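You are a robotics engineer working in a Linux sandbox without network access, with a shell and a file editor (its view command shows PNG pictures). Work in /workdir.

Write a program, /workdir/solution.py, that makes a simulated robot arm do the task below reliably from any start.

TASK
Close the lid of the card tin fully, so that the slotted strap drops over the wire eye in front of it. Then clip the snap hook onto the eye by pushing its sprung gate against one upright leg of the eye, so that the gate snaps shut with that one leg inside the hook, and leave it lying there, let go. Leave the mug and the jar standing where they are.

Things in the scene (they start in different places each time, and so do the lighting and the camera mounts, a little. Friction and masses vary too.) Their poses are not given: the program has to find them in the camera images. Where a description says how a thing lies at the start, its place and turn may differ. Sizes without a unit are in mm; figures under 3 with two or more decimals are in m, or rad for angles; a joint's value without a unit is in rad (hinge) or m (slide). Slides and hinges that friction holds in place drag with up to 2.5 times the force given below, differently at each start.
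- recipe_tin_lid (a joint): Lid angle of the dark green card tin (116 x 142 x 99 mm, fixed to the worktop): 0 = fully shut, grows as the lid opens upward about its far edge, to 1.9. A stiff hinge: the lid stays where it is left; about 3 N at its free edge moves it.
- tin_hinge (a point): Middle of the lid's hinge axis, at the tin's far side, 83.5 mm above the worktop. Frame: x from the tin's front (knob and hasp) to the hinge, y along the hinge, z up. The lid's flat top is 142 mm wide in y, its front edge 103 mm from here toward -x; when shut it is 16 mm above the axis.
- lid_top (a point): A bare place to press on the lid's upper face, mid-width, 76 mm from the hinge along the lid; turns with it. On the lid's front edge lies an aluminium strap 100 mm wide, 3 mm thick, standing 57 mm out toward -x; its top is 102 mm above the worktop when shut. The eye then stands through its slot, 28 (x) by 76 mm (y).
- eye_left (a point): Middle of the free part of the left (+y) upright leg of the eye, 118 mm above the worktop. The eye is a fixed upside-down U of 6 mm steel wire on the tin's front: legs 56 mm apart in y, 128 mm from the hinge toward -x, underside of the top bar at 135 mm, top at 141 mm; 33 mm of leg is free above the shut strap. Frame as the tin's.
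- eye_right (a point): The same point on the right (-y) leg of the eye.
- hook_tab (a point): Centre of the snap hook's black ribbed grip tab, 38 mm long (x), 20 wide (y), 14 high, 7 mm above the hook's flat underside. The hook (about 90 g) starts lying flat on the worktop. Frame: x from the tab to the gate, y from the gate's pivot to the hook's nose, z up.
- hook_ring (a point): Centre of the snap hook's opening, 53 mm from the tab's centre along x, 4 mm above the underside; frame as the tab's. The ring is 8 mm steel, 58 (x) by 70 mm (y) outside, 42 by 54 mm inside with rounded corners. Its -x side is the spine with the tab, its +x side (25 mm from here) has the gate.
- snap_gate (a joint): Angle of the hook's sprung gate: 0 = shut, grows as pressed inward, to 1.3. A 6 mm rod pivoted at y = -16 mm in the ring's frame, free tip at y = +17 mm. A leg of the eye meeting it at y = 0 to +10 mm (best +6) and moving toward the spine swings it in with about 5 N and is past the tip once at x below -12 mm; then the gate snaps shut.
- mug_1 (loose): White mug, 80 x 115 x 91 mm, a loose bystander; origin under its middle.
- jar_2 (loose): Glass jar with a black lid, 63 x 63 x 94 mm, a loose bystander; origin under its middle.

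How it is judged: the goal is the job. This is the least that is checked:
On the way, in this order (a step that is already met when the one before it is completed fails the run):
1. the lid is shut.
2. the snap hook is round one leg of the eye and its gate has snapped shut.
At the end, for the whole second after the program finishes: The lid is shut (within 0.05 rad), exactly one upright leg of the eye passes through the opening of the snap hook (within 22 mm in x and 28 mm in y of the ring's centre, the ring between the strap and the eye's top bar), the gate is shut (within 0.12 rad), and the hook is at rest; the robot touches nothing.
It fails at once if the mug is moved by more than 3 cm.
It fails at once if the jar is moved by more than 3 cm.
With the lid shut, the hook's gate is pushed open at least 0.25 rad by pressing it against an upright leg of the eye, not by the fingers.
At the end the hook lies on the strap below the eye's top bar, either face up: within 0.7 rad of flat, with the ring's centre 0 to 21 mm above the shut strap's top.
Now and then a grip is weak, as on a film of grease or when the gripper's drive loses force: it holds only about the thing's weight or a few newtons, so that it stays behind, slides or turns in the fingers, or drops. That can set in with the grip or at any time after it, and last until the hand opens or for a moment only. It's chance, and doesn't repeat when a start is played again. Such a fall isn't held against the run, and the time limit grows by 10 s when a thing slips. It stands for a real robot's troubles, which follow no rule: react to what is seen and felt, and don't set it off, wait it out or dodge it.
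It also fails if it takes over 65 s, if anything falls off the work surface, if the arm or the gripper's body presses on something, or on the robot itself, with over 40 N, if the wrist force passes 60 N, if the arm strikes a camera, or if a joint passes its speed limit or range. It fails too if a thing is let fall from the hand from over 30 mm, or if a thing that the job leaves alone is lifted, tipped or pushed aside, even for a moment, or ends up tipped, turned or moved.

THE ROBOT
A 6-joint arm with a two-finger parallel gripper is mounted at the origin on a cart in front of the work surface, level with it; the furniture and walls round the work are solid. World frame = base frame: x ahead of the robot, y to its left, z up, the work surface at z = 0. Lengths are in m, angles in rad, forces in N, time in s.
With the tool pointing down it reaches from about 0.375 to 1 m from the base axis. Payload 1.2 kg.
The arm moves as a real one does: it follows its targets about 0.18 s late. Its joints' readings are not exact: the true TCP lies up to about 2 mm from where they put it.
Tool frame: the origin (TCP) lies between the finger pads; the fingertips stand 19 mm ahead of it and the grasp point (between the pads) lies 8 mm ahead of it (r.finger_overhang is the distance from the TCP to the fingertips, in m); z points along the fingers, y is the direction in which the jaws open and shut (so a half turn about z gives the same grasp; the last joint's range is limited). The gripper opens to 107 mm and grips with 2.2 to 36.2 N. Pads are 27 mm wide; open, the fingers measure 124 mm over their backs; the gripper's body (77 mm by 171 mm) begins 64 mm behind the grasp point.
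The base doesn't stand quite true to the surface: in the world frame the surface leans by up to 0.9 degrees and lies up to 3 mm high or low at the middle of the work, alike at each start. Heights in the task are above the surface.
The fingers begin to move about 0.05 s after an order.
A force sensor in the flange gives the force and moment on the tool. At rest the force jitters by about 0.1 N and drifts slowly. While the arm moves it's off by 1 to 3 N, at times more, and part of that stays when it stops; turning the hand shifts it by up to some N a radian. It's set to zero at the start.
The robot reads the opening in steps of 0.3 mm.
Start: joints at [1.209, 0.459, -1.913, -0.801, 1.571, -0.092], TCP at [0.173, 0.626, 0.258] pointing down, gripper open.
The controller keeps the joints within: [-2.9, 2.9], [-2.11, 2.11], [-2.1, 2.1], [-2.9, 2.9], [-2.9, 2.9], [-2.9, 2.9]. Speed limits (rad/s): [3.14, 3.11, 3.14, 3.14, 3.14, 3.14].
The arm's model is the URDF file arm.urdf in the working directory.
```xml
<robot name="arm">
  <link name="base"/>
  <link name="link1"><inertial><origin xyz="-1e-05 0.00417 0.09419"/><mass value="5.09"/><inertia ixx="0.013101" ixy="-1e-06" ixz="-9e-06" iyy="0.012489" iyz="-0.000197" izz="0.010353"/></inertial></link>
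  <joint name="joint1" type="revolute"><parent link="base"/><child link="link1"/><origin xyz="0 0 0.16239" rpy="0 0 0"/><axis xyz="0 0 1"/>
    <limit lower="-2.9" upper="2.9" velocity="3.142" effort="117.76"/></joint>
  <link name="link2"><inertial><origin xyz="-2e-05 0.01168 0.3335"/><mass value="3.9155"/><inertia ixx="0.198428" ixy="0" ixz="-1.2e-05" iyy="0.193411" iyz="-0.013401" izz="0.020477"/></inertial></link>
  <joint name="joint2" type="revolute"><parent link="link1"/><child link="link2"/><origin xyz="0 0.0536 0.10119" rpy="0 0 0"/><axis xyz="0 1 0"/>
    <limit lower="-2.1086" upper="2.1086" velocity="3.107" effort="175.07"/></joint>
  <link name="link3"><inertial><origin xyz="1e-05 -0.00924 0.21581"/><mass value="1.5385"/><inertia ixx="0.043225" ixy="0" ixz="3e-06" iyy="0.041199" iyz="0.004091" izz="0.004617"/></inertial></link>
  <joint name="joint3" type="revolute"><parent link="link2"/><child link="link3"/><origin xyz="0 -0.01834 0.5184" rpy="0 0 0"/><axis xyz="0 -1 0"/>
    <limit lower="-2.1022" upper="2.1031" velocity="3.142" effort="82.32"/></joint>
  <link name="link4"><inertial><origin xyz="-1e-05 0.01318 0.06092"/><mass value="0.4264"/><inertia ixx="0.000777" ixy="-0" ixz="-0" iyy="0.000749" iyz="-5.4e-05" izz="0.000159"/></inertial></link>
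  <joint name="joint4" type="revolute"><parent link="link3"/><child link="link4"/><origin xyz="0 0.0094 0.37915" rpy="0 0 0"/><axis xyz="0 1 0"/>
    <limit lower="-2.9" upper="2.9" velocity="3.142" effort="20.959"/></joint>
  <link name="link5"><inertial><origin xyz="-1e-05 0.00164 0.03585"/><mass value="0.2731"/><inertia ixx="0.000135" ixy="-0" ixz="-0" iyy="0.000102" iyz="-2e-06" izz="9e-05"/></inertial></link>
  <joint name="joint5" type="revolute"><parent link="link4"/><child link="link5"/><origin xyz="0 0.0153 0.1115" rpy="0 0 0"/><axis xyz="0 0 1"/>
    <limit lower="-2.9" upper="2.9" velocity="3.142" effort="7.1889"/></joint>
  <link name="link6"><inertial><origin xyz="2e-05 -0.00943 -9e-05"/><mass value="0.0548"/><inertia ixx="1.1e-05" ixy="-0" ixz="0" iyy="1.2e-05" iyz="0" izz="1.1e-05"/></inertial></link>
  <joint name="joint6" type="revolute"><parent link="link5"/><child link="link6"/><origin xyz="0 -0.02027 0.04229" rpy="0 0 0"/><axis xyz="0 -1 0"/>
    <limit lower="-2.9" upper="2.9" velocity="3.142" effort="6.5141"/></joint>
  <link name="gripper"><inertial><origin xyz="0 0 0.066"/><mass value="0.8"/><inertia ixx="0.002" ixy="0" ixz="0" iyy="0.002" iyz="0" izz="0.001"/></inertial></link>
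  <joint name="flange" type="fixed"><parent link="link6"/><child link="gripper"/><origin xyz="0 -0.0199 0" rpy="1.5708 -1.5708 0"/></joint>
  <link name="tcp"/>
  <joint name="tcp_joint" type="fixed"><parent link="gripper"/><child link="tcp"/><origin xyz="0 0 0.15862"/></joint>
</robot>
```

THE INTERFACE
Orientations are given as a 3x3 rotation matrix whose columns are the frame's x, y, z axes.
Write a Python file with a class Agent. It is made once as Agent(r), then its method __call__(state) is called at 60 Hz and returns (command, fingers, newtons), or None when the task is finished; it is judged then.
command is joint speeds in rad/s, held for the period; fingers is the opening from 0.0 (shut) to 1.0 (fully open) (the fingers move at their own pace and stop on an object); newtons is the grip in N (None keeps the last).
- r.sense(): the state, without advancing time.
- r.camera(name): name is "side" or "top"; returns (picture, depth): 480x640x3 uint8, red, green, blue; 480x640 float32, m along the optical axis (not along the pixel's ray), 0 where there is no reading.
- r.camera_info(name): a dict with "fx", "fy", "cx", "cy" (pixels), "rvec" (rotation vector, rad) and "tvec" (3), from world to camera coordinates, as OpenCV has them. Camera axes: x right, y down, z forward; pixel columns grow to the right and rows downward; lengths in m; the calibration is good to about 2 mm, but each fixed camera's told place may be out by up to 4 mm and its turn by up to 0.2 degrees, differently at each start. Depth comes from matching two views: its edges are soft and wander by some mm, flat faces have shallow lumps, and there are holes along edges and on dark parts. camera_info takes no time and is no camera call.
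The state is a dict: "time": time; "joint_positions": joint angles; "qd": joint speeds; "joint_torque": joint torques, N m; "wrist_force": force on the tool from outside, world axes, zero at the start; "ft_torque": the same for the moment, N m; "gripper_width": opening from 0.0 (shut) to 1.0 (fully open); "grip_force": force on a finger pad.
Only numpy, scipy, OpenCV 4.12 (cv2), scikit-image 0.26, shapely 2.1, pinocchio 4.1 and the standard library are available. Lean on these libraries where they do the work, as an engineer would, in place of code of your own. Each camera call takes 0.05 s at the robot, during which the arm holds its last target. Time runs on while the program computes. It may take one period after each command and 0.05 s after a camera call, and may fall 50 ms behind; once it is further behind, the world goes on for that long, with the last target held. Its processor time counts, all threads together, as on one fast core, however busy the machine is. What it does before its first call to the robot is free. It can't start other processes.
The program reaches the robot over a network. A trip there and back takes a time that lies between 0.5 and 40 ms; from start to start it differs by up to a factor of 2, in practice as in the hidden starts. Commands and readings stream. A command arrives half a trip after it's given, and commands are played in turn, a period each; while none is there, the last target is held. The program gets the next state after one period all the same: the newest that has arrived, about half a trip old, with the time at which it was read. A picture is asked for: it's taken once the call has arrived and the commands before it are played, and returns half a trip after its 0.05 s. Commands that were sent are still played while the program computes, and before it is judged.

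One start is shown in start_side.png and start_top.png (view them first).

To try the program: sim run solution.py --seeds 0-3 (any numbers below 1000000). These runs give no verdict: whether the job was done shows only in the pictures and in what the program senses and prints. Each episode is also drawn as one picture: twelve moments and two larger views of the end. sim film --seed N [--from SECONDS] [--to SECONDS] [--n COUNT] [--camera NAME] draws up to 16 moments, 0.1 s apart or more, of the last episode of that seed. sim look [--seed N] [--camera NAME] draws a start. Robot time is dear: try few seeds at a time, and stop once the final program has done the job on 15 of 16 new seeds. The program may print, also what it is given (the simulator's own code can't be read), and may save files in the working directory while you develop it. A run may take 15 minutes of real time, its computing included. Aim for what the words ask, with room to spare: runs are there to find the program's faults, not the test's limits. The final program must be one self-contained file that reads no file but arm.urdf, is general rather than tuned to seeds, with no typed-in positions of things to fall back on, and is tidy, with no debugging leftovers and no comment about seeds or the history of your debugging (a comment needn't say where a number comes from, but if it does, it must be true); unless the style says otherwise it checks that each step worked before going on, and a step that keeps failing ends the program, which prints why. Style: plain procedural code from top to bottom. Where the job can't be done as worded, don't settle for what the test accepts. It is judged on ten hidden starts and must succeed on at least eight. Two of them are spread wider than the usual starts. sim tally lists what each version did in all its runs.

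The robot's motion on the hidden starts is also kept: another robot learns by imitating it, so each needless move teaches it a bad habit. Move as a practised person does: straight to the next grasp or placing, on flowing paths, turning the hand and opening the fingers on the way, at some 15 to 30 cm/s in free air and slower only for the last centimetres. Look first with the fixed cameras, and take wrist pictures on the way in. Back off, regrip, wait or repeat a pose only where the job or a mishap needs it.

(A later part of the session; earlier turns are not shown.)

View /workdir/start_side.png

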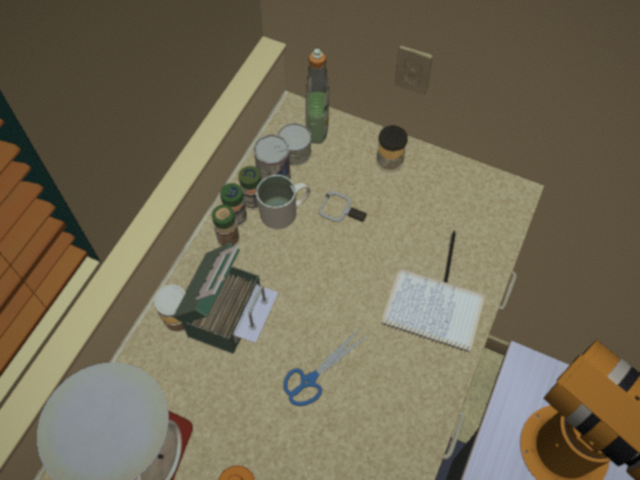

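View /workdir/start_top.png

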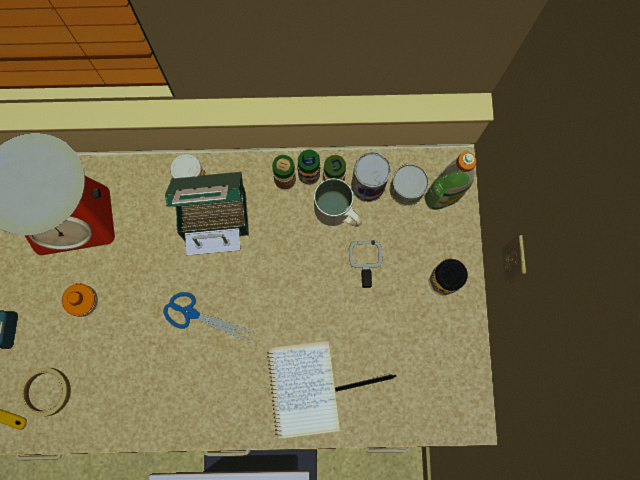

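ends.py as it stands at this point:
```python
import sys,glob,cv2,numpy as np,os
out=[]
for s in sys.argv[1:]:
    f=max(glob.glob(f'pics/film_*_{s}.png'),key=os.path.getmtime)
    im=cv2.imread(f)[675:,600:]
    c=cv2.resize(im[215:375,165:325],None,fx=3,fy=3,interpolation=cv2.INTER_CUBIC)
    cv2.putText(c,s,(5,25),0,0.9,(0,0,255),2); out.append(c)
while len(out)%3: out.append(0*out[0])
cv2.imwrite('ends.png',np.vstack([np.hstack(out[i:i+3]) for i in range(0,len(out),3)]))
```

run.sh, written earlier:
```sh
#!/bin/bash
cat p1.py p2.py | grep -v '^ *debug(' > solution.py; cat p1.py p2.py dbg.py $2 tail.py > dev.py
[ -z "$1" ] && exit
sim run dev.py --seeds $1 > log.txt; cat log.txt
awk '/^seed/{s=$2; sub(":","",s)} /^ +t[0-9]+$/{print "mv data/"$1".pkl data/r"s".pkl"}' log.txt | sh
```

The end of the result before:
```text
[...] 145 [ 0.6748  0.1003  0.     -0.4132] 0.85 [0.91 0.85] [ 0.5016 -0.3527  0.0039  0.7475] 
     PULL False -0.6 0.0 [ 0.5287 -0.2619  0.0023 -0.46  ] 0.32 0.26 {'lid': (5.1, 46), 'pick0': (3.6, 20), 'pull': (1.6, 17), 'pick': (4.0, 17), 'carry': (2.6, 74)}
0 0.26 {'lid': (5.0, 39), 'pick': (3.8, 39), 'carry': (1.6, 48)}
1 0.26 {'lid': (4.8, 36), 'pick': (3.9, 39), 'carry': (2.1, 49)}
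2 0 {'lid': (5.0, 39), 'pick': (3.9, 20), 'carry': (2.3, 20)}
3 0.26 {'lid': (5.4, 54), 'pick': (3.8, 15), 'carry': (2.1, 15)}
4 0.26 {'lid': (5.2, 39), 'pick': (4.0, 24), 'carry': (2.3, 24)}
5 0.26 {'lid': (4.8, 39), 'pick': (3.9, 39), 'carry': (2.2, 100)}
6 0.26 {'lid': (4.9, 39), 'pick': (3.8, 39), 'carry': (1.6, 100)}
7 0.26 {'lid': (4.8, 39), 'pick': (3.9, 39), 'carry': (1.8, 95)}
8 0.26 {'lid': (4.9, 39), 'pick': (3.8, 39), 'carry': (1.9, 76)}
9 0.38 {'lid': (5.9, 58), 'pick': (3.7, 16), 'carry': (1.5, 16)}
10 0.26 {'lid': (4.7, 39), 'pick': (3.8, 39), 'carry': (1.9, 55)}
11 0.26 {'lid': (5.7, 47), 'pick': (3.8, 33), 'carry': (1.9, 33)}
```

```bash
cd /workdir && ./run.sh 208,111; awk 'length>120' solution.py; python3 ends.py 208 111; sim tally | tail -4
```

View /workdir/ends.png

```text
seed 208: ran (22.24 s, 0.28 s of it while the program computed)
  peaks (forces smoothed over 0.04 s; joint_speed as a share of its limit): {'wrist_N': 19.57, 'joint_speed': 0.64}
  printed:
    survey [0.7535 0.0747 0.     0.0448] 0.9023 (np.float64(0.8867924528301887), np.float64(0.8301886792452831)) [ 0.56   -0.3021  0.0031 -0.3539] 1 [-0.0032 -0.0066]
    lid True 0.04 0 2.8065 -0.0021 6.0833
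    pull 0.75 [0.002  0.     0.0102] [ 0.5178 -0.2829  0.001  -0.5   ]
    grasp 0.26 1
    sight 0.8889 [-0.0031  0.002   0.    ] -0.0013 14.1667
    sight 1.0 [ 0.0022 -0.0017  0.    ] 0.0021 16.5333
    push True 3.1281 -0.0126 18.8417
    laid 0.001 19.7917
    final 0.6562 [ 0.0005 -0.0009  0.    ] 0.0121 20.8917
    Done: the lid is shut and the hook lies clipped to the eye.
    t1582047
seed 111: ran (18.53 s, 0.21 s of it while the program computed)
  peaks (forces smoothed over 0.04 s; joint_speed as a share of its limit): {'wrist_N': 31.17, 'joint_speed': 0.62}
  printed:
    survey [0.7423 0.0655 0.     0.1153] 0.5598 (np.float64(0.8584905660377359), np.float64(0.8773584905660378)) [ 0.4416 -0.3687  0.0042 -0.3477] 1 [-0.0027 -0.0078]
    lid True 0.04 0 7.3547 -0.002 5.8167
    grasp 0.5 1
    sight 0.9 [-0.0008  0.0008  0.    ] 0.002 10.0667
    sight 0.95 [-0.0012 -0.0023  0.    ] 0.024 12.6917
    push True 3.0098 -0.0126 15.0583
    laid 0.0007 16.0583
    final 0.7188 [ 0.0017 -0.0028  0.    ] 0.0454 17.175
    Done: the lid is shut and the hook lies clipped to the eye.
    t1745005
seed 111 drawn, picture: /workdir/pics/film_76_111.png
seed 208 drawn, picture: /workdir/pics/film_76_208.png
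2 run
version 15, dev.py: 3 runs, on seeds 112,140,203; peak wrist force 28 N, highest fall 0 mm, largest shift of a thing to be left alone 0 mm
version 16, solution.py: 6 runs, on seeds 204-209; peak wrist force 29 N, highest fall 0 mm, largest shift of a thing to be left alone 0 mm
version 17, dev.py: 2 runs, on seeds 111,208; peak wrist force 31 N, highest fall 0 mm, largest shift of a thing to be left alone 0 mm
The program as it stands hasn't run.
```

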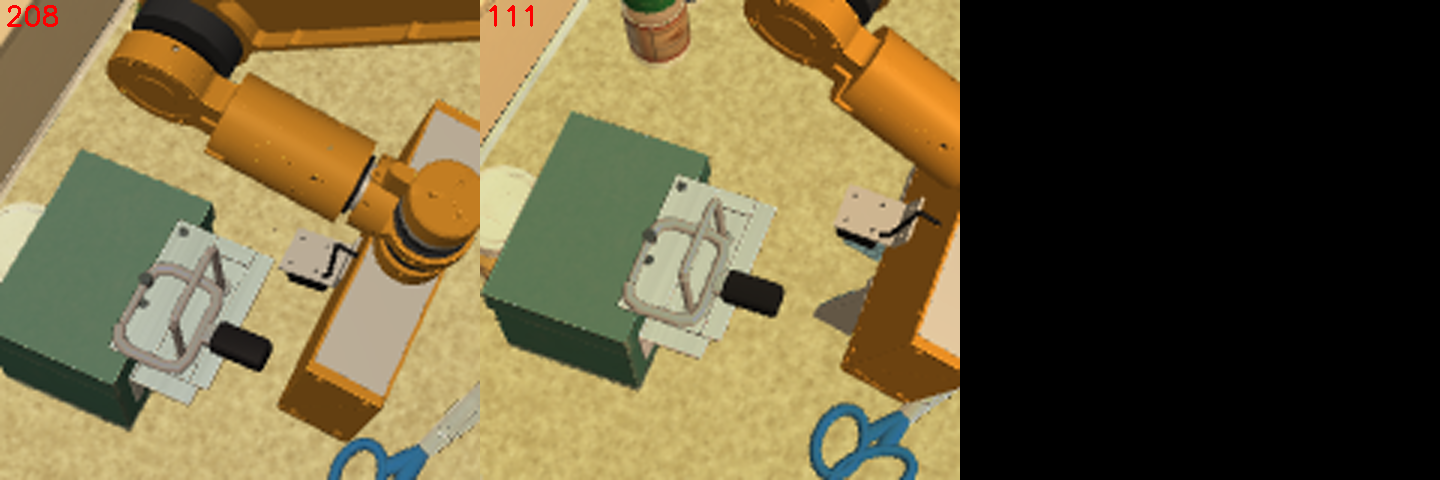

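```bash
cd /workdir && md5sum solution.py; sim run solution.py --seeds 210-215 | grep -v drawn && python3 ends.py 210 211 212 213 214 215
```

View /workdir/ends.png

```text
c9529d7fb70c8819b5dd4c6475636100  solution.py
seed 210: ran (18.87 s, 0.49 s of it while the program computed)
  peaks (forces smoothed over 0.04 s; joint_speed as a share of its limit): {'wrist_N': 27.61, 'joint_speed': 0.64}
  printed:
    Done: the lid is shut and the hook lies clipped to the eye.
seed 211: ran (17.96 s, 0.52 s of it while the program computed)
  peaks (forces smoothed over 0.04 s; joint_speed as a share of its limit): {'wrist_N': 23.1, 'joint_speed': 0.64}
  printed:
    Done: the lid is shut and the hook lies clipped to the eye.
seed 212: ran (18.3 s, 0.46 s of it while the program computed)
  peaks (forces smoothed over 0.04 s; joint_speed as a share of its limit): {'wrist_N': 30.02, 'joint_speed': 0.64}
  printed:
    Done: the lid is shut and the hook lies clipped to the eye.
seed 213: ran (18.14 s, 0.45 s of it while the program computed)
  peaks (forces smoothed over 0.04 s; joint_speed as a share of its limit): {'wrist_N': 19.68, 'joint_speed': 0.64}
  printed:
    Done: the lid is shut and the hook lies clipped to the eye.
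seed 214: ran (22.81 s, 0.39 s of it while the program computed)
  peaks (forces smoothed over 0.04 s; joint_speed as a share of its limit): {'wrist_N': 20.11, 'joint_speed': 0.63}
  printed:
    Done: the lid is shut and the hook lies clipped to the eye.
seed 215: ran (24.53 s, 0.36 s of it while the program computed)
  peaks (forces smoothed over 0.04 s; joint_speed as a share of its limit): {'wrist_N': 29.56, 'joint_speed': 0.64}
  printed:
    Done: the lid is shut and the hook lies clipped to the eye.
6 run
```

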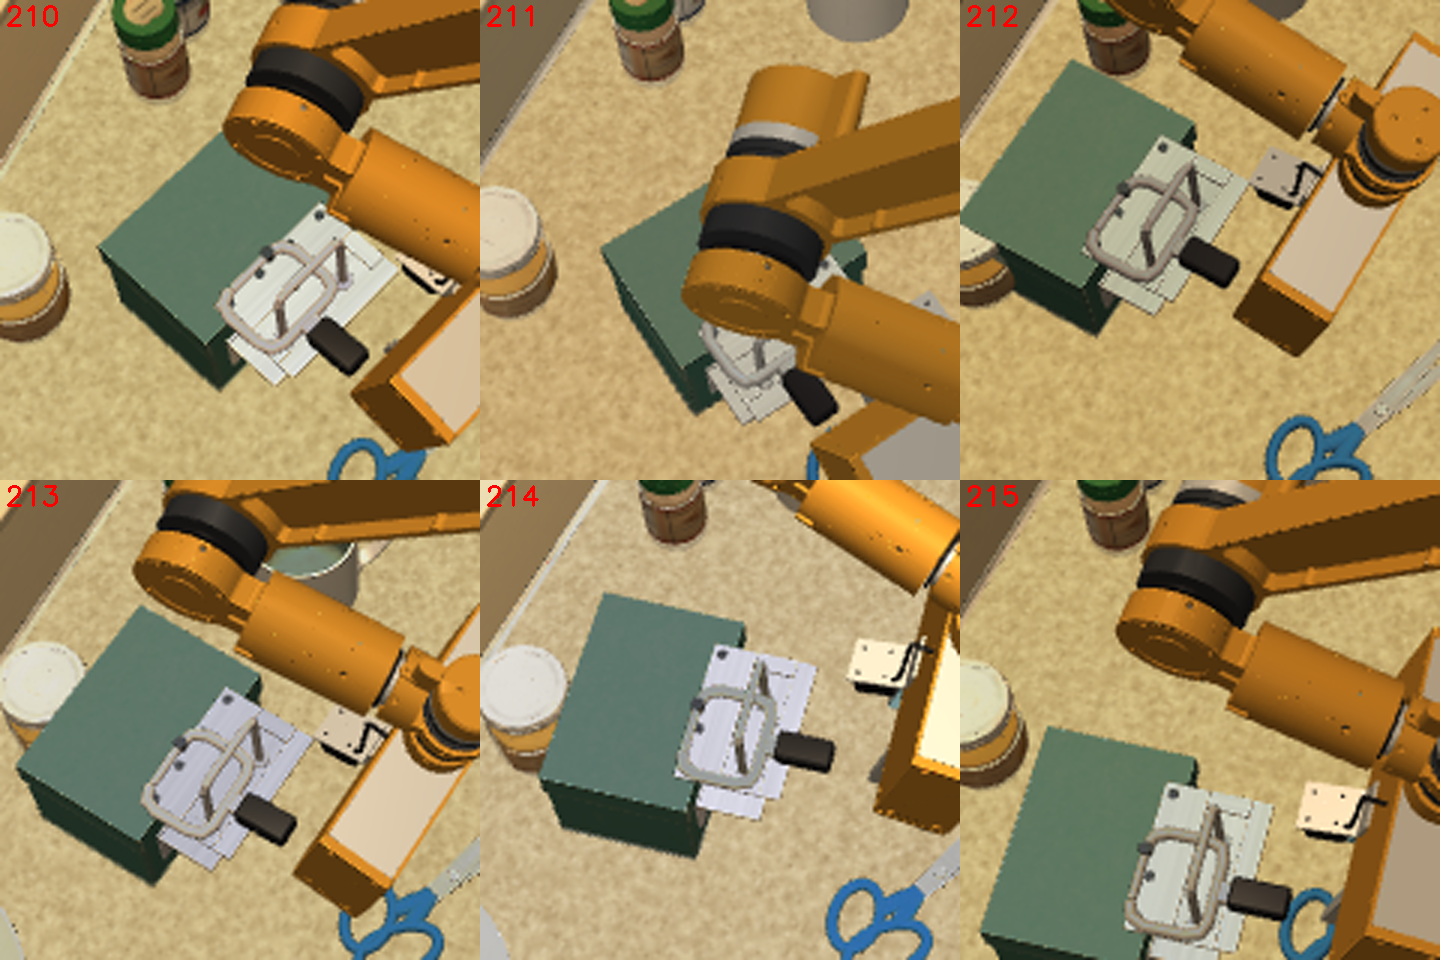

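View /workdir/pics/film_78_211.png

```bash
cd /workdir && ls pics | grep _211; sim run solution.py --seeds 216-220 | grep -v drawn && python3 ends.py 216 217 218 219 220
```

View /workdir/ends.png

```text
The path /workdir/pics/film_78_211.png does not exist. Please provide a valid path.
```

```text
film_82_211.png
seed 216: ran (19.07 s, 0.42 s of it while the program computed)
  peaks (forces smoothed over 0.04 s; joint_speed as a share of its limit): {'wrist_N': 36.03, 'joint_speed': 0.64}
  printed:
    Done: the lid is shut and the hook lies clipped to the eye.
seed 217: ran (18.7 s, 0.53 s of it while the program computed)
  peaks (forces smoothed over 0.04 s; joint_speed as a share of its limit): {'wrist_N': 27.43, 'joint_speed': 0.64}
  printed:
    Done: the lid is shut and the hook lies clipped to the eye.
seed 218: ran (23.88 s, 0.66 s of it while the program computed)
  peaks (forces smoothed over 0.04 s; joint_speed as a share of its limit): {'wrist_N': 20.64, 'joint_speed': 0.64}
  printed:
    Done: the lid is shut and the hook lies clipped to the eye.
seed 219: ran (17.92 s, 0.42 s of it while the program computed)
  peaks (forces smoothed over 0.04 s; joint_speed as a share of its limit): {'wrist_N': 20.4, 'joint_speed': 0.64}
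  printed:
    Done: the lid is shut and the hook lies clipped to the eye.
seed 220: ran (25.07 s, 0.43 s of it while the program computed)
  peaks (forces smoothed over 0.04 s; joint_speed as a share of its limit): {'wrist_N': 21.49, 'joint_speed': 0.64}
  printed:
    Done: the lid is shut and the hook lies clipped to the eye.
5 run
```

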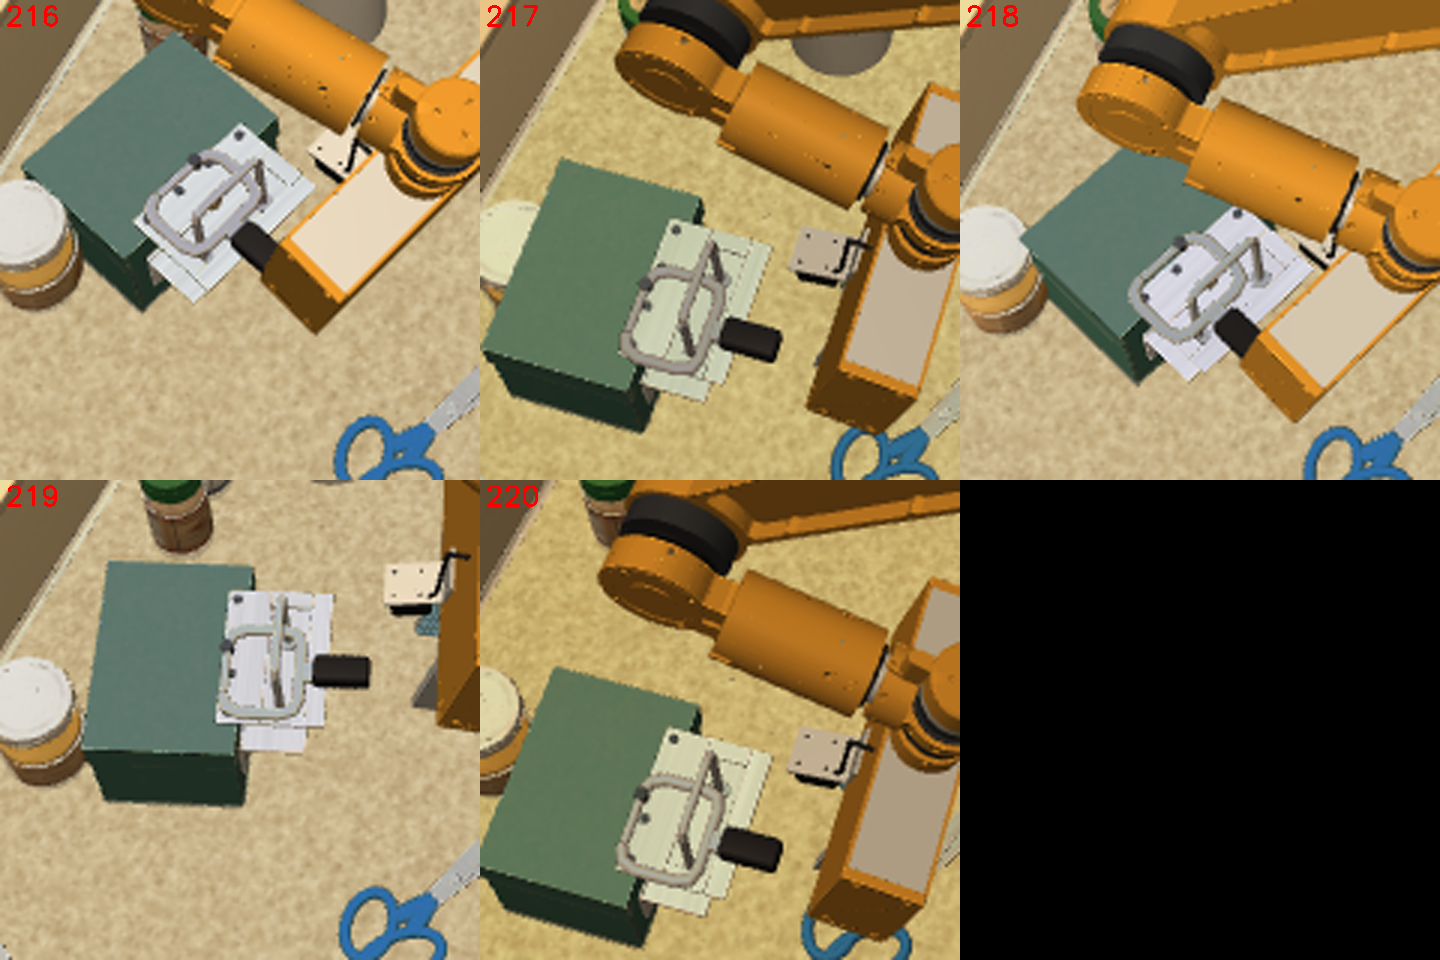

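View /workdir/pics/film_82_211.png

```bash
cd /workdir && sim run solution.py --seeds 221-225 | grep -v drawn && python3 ends.py 221 222 223 224 225; sim tally | tail -7; md5sum solution.py; grep -n -i 'debug\|seed' solution.py
```

View /workdir/ends.png

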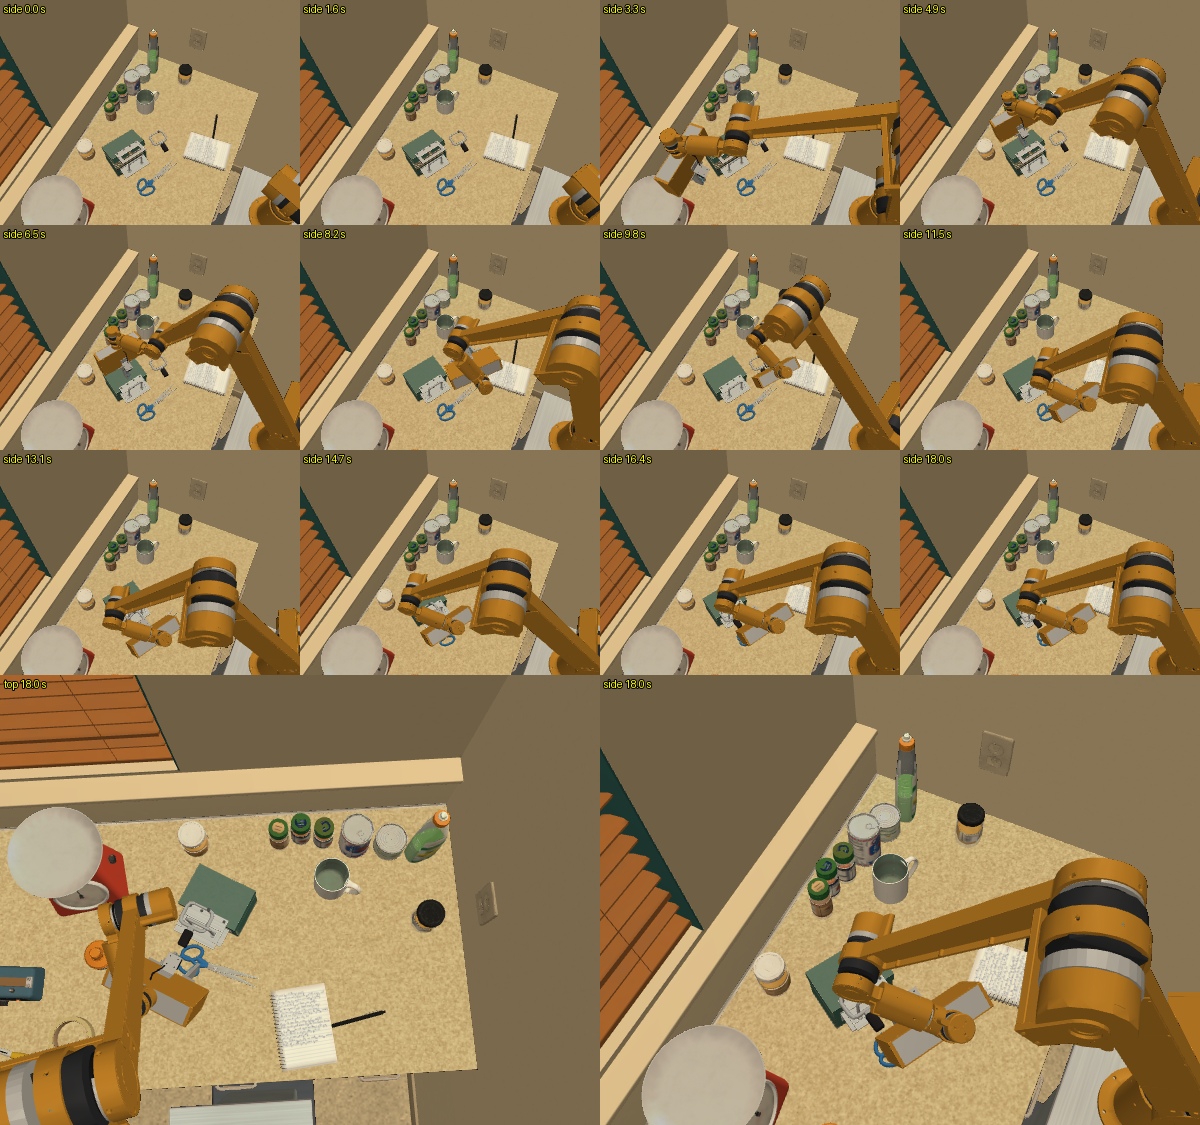

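```text
seed 221: ran (18.12 s, 0.44 s of it while the program computed)
  peaks (forces smoothed over 0.04 s; joint_speed as a share of its limit): {'wrist_N': 28.13, 'joint_speed': 0.64}
  printed:
    Done: the lid is shut and the hook lies clipped to the eye.
seed 222: ran (18.09 s, 1.05 s of it while the program computed)
  peaks (forces smoothed over 0.04 s; joint_speed as a share of its limit): {'wrist_N': 24.07, 'joint_speed': 0.64}
  printed:
    Done: the lid is shut and the hook lies clipped to the eye.
seed 223: ran (23.74 s, 0.44 s of it while the program computed)
  peaks (forces smoothed over 0.04 s; joint_speed as a share of its limit): {'wrist_N': 25.53, 'joint_speed': 0.64}
  printed:
    Done: the lid is shut and the hook lies clipped to the eye.
seed 224: ran (17.89 s, 0.72 s of it while the program computed)
  peaks (forces smoothed over 0.04 s; joint_speed as a share of its limit): {'wrist_N': 20.83, 'joint_speed': 0.64}
  printed:
    Done: the lid is shut and the hook lies clipped to the eye.
seed 225: ran (17.97 s, 0.15 s of it while the program computed)
  peaks (forces smoothed over 0.04 s; joint_speed as a share of its limit): {'wrist_N': 22.04, 'joint_speed': 0.64}
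  printed:
    Done: the lid is shut and the hook lies clipped to the eye.
5 run
version 12, cap.py: 18 runs, on seeds 104,106,108,110-112,117,120-121,125,129,132,136,138,140,145,203,208; peak wrist force 0 N, highest fall 0 mm, largest shift of a thing to be left alone 0 mm
version 13, dev.py: 4 runs, on seeds 106,112,132,140; peak wrist force 27 N, highest fall 2 mm, largest shift of a thing to be left alone 0 mm
version 14, solution.py: 4 runs, on seeds 200-203; peak wrist force 27 N, highest fall 0 mm, largest shift of a thing to be left alone 0 mm
version 15, dev.py: 3 runs, on seeds 112,140,203; peak wrist force 28 N, highest fall 0 mm, largest shift of a thing to be left alone 0 mm
version 16, solution.py: 6 runs, on seeds 204-209; peak wrist force 29 N, highest fall 0 mm, largest shift of a thing to be left alone 0 mm
version 17, dev.py: 2 runs, on seeds 111,208; peak wrist force 31 N, highest fall 0 mm, largest shift of a thing to be left alone 0 mm
version 18, solution.py as it stands: 16 runs, on seeds 210-225; peak wrist force 36 N, highest fall 0 mm, largest shift of a thing to be left alone 0 mm
c9529d7fb70c8819b5dd4c6475636100  solution.py
```

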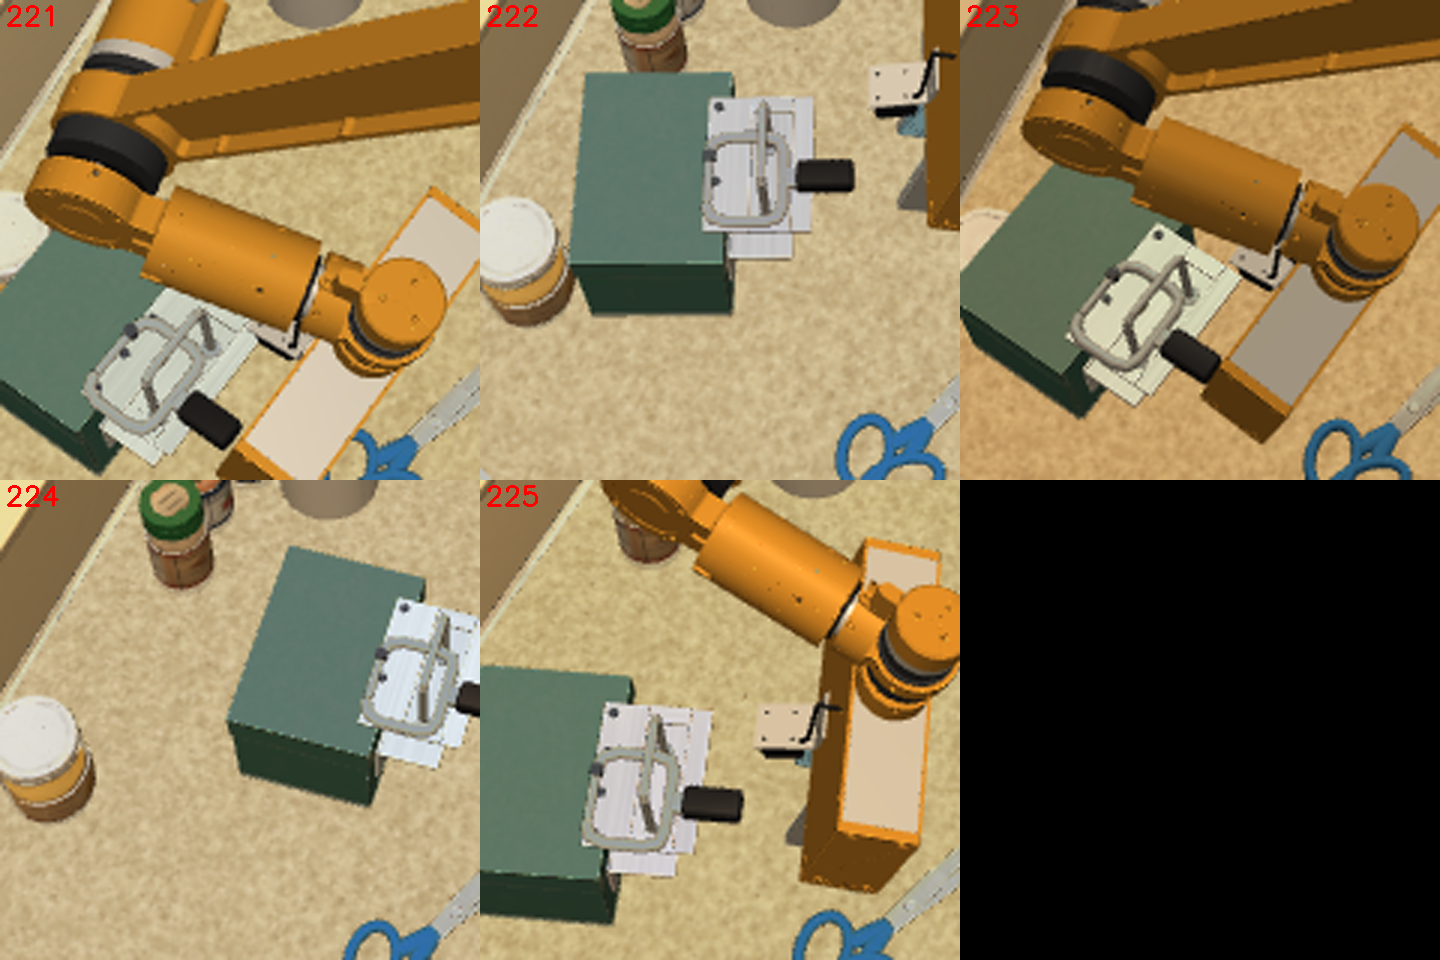

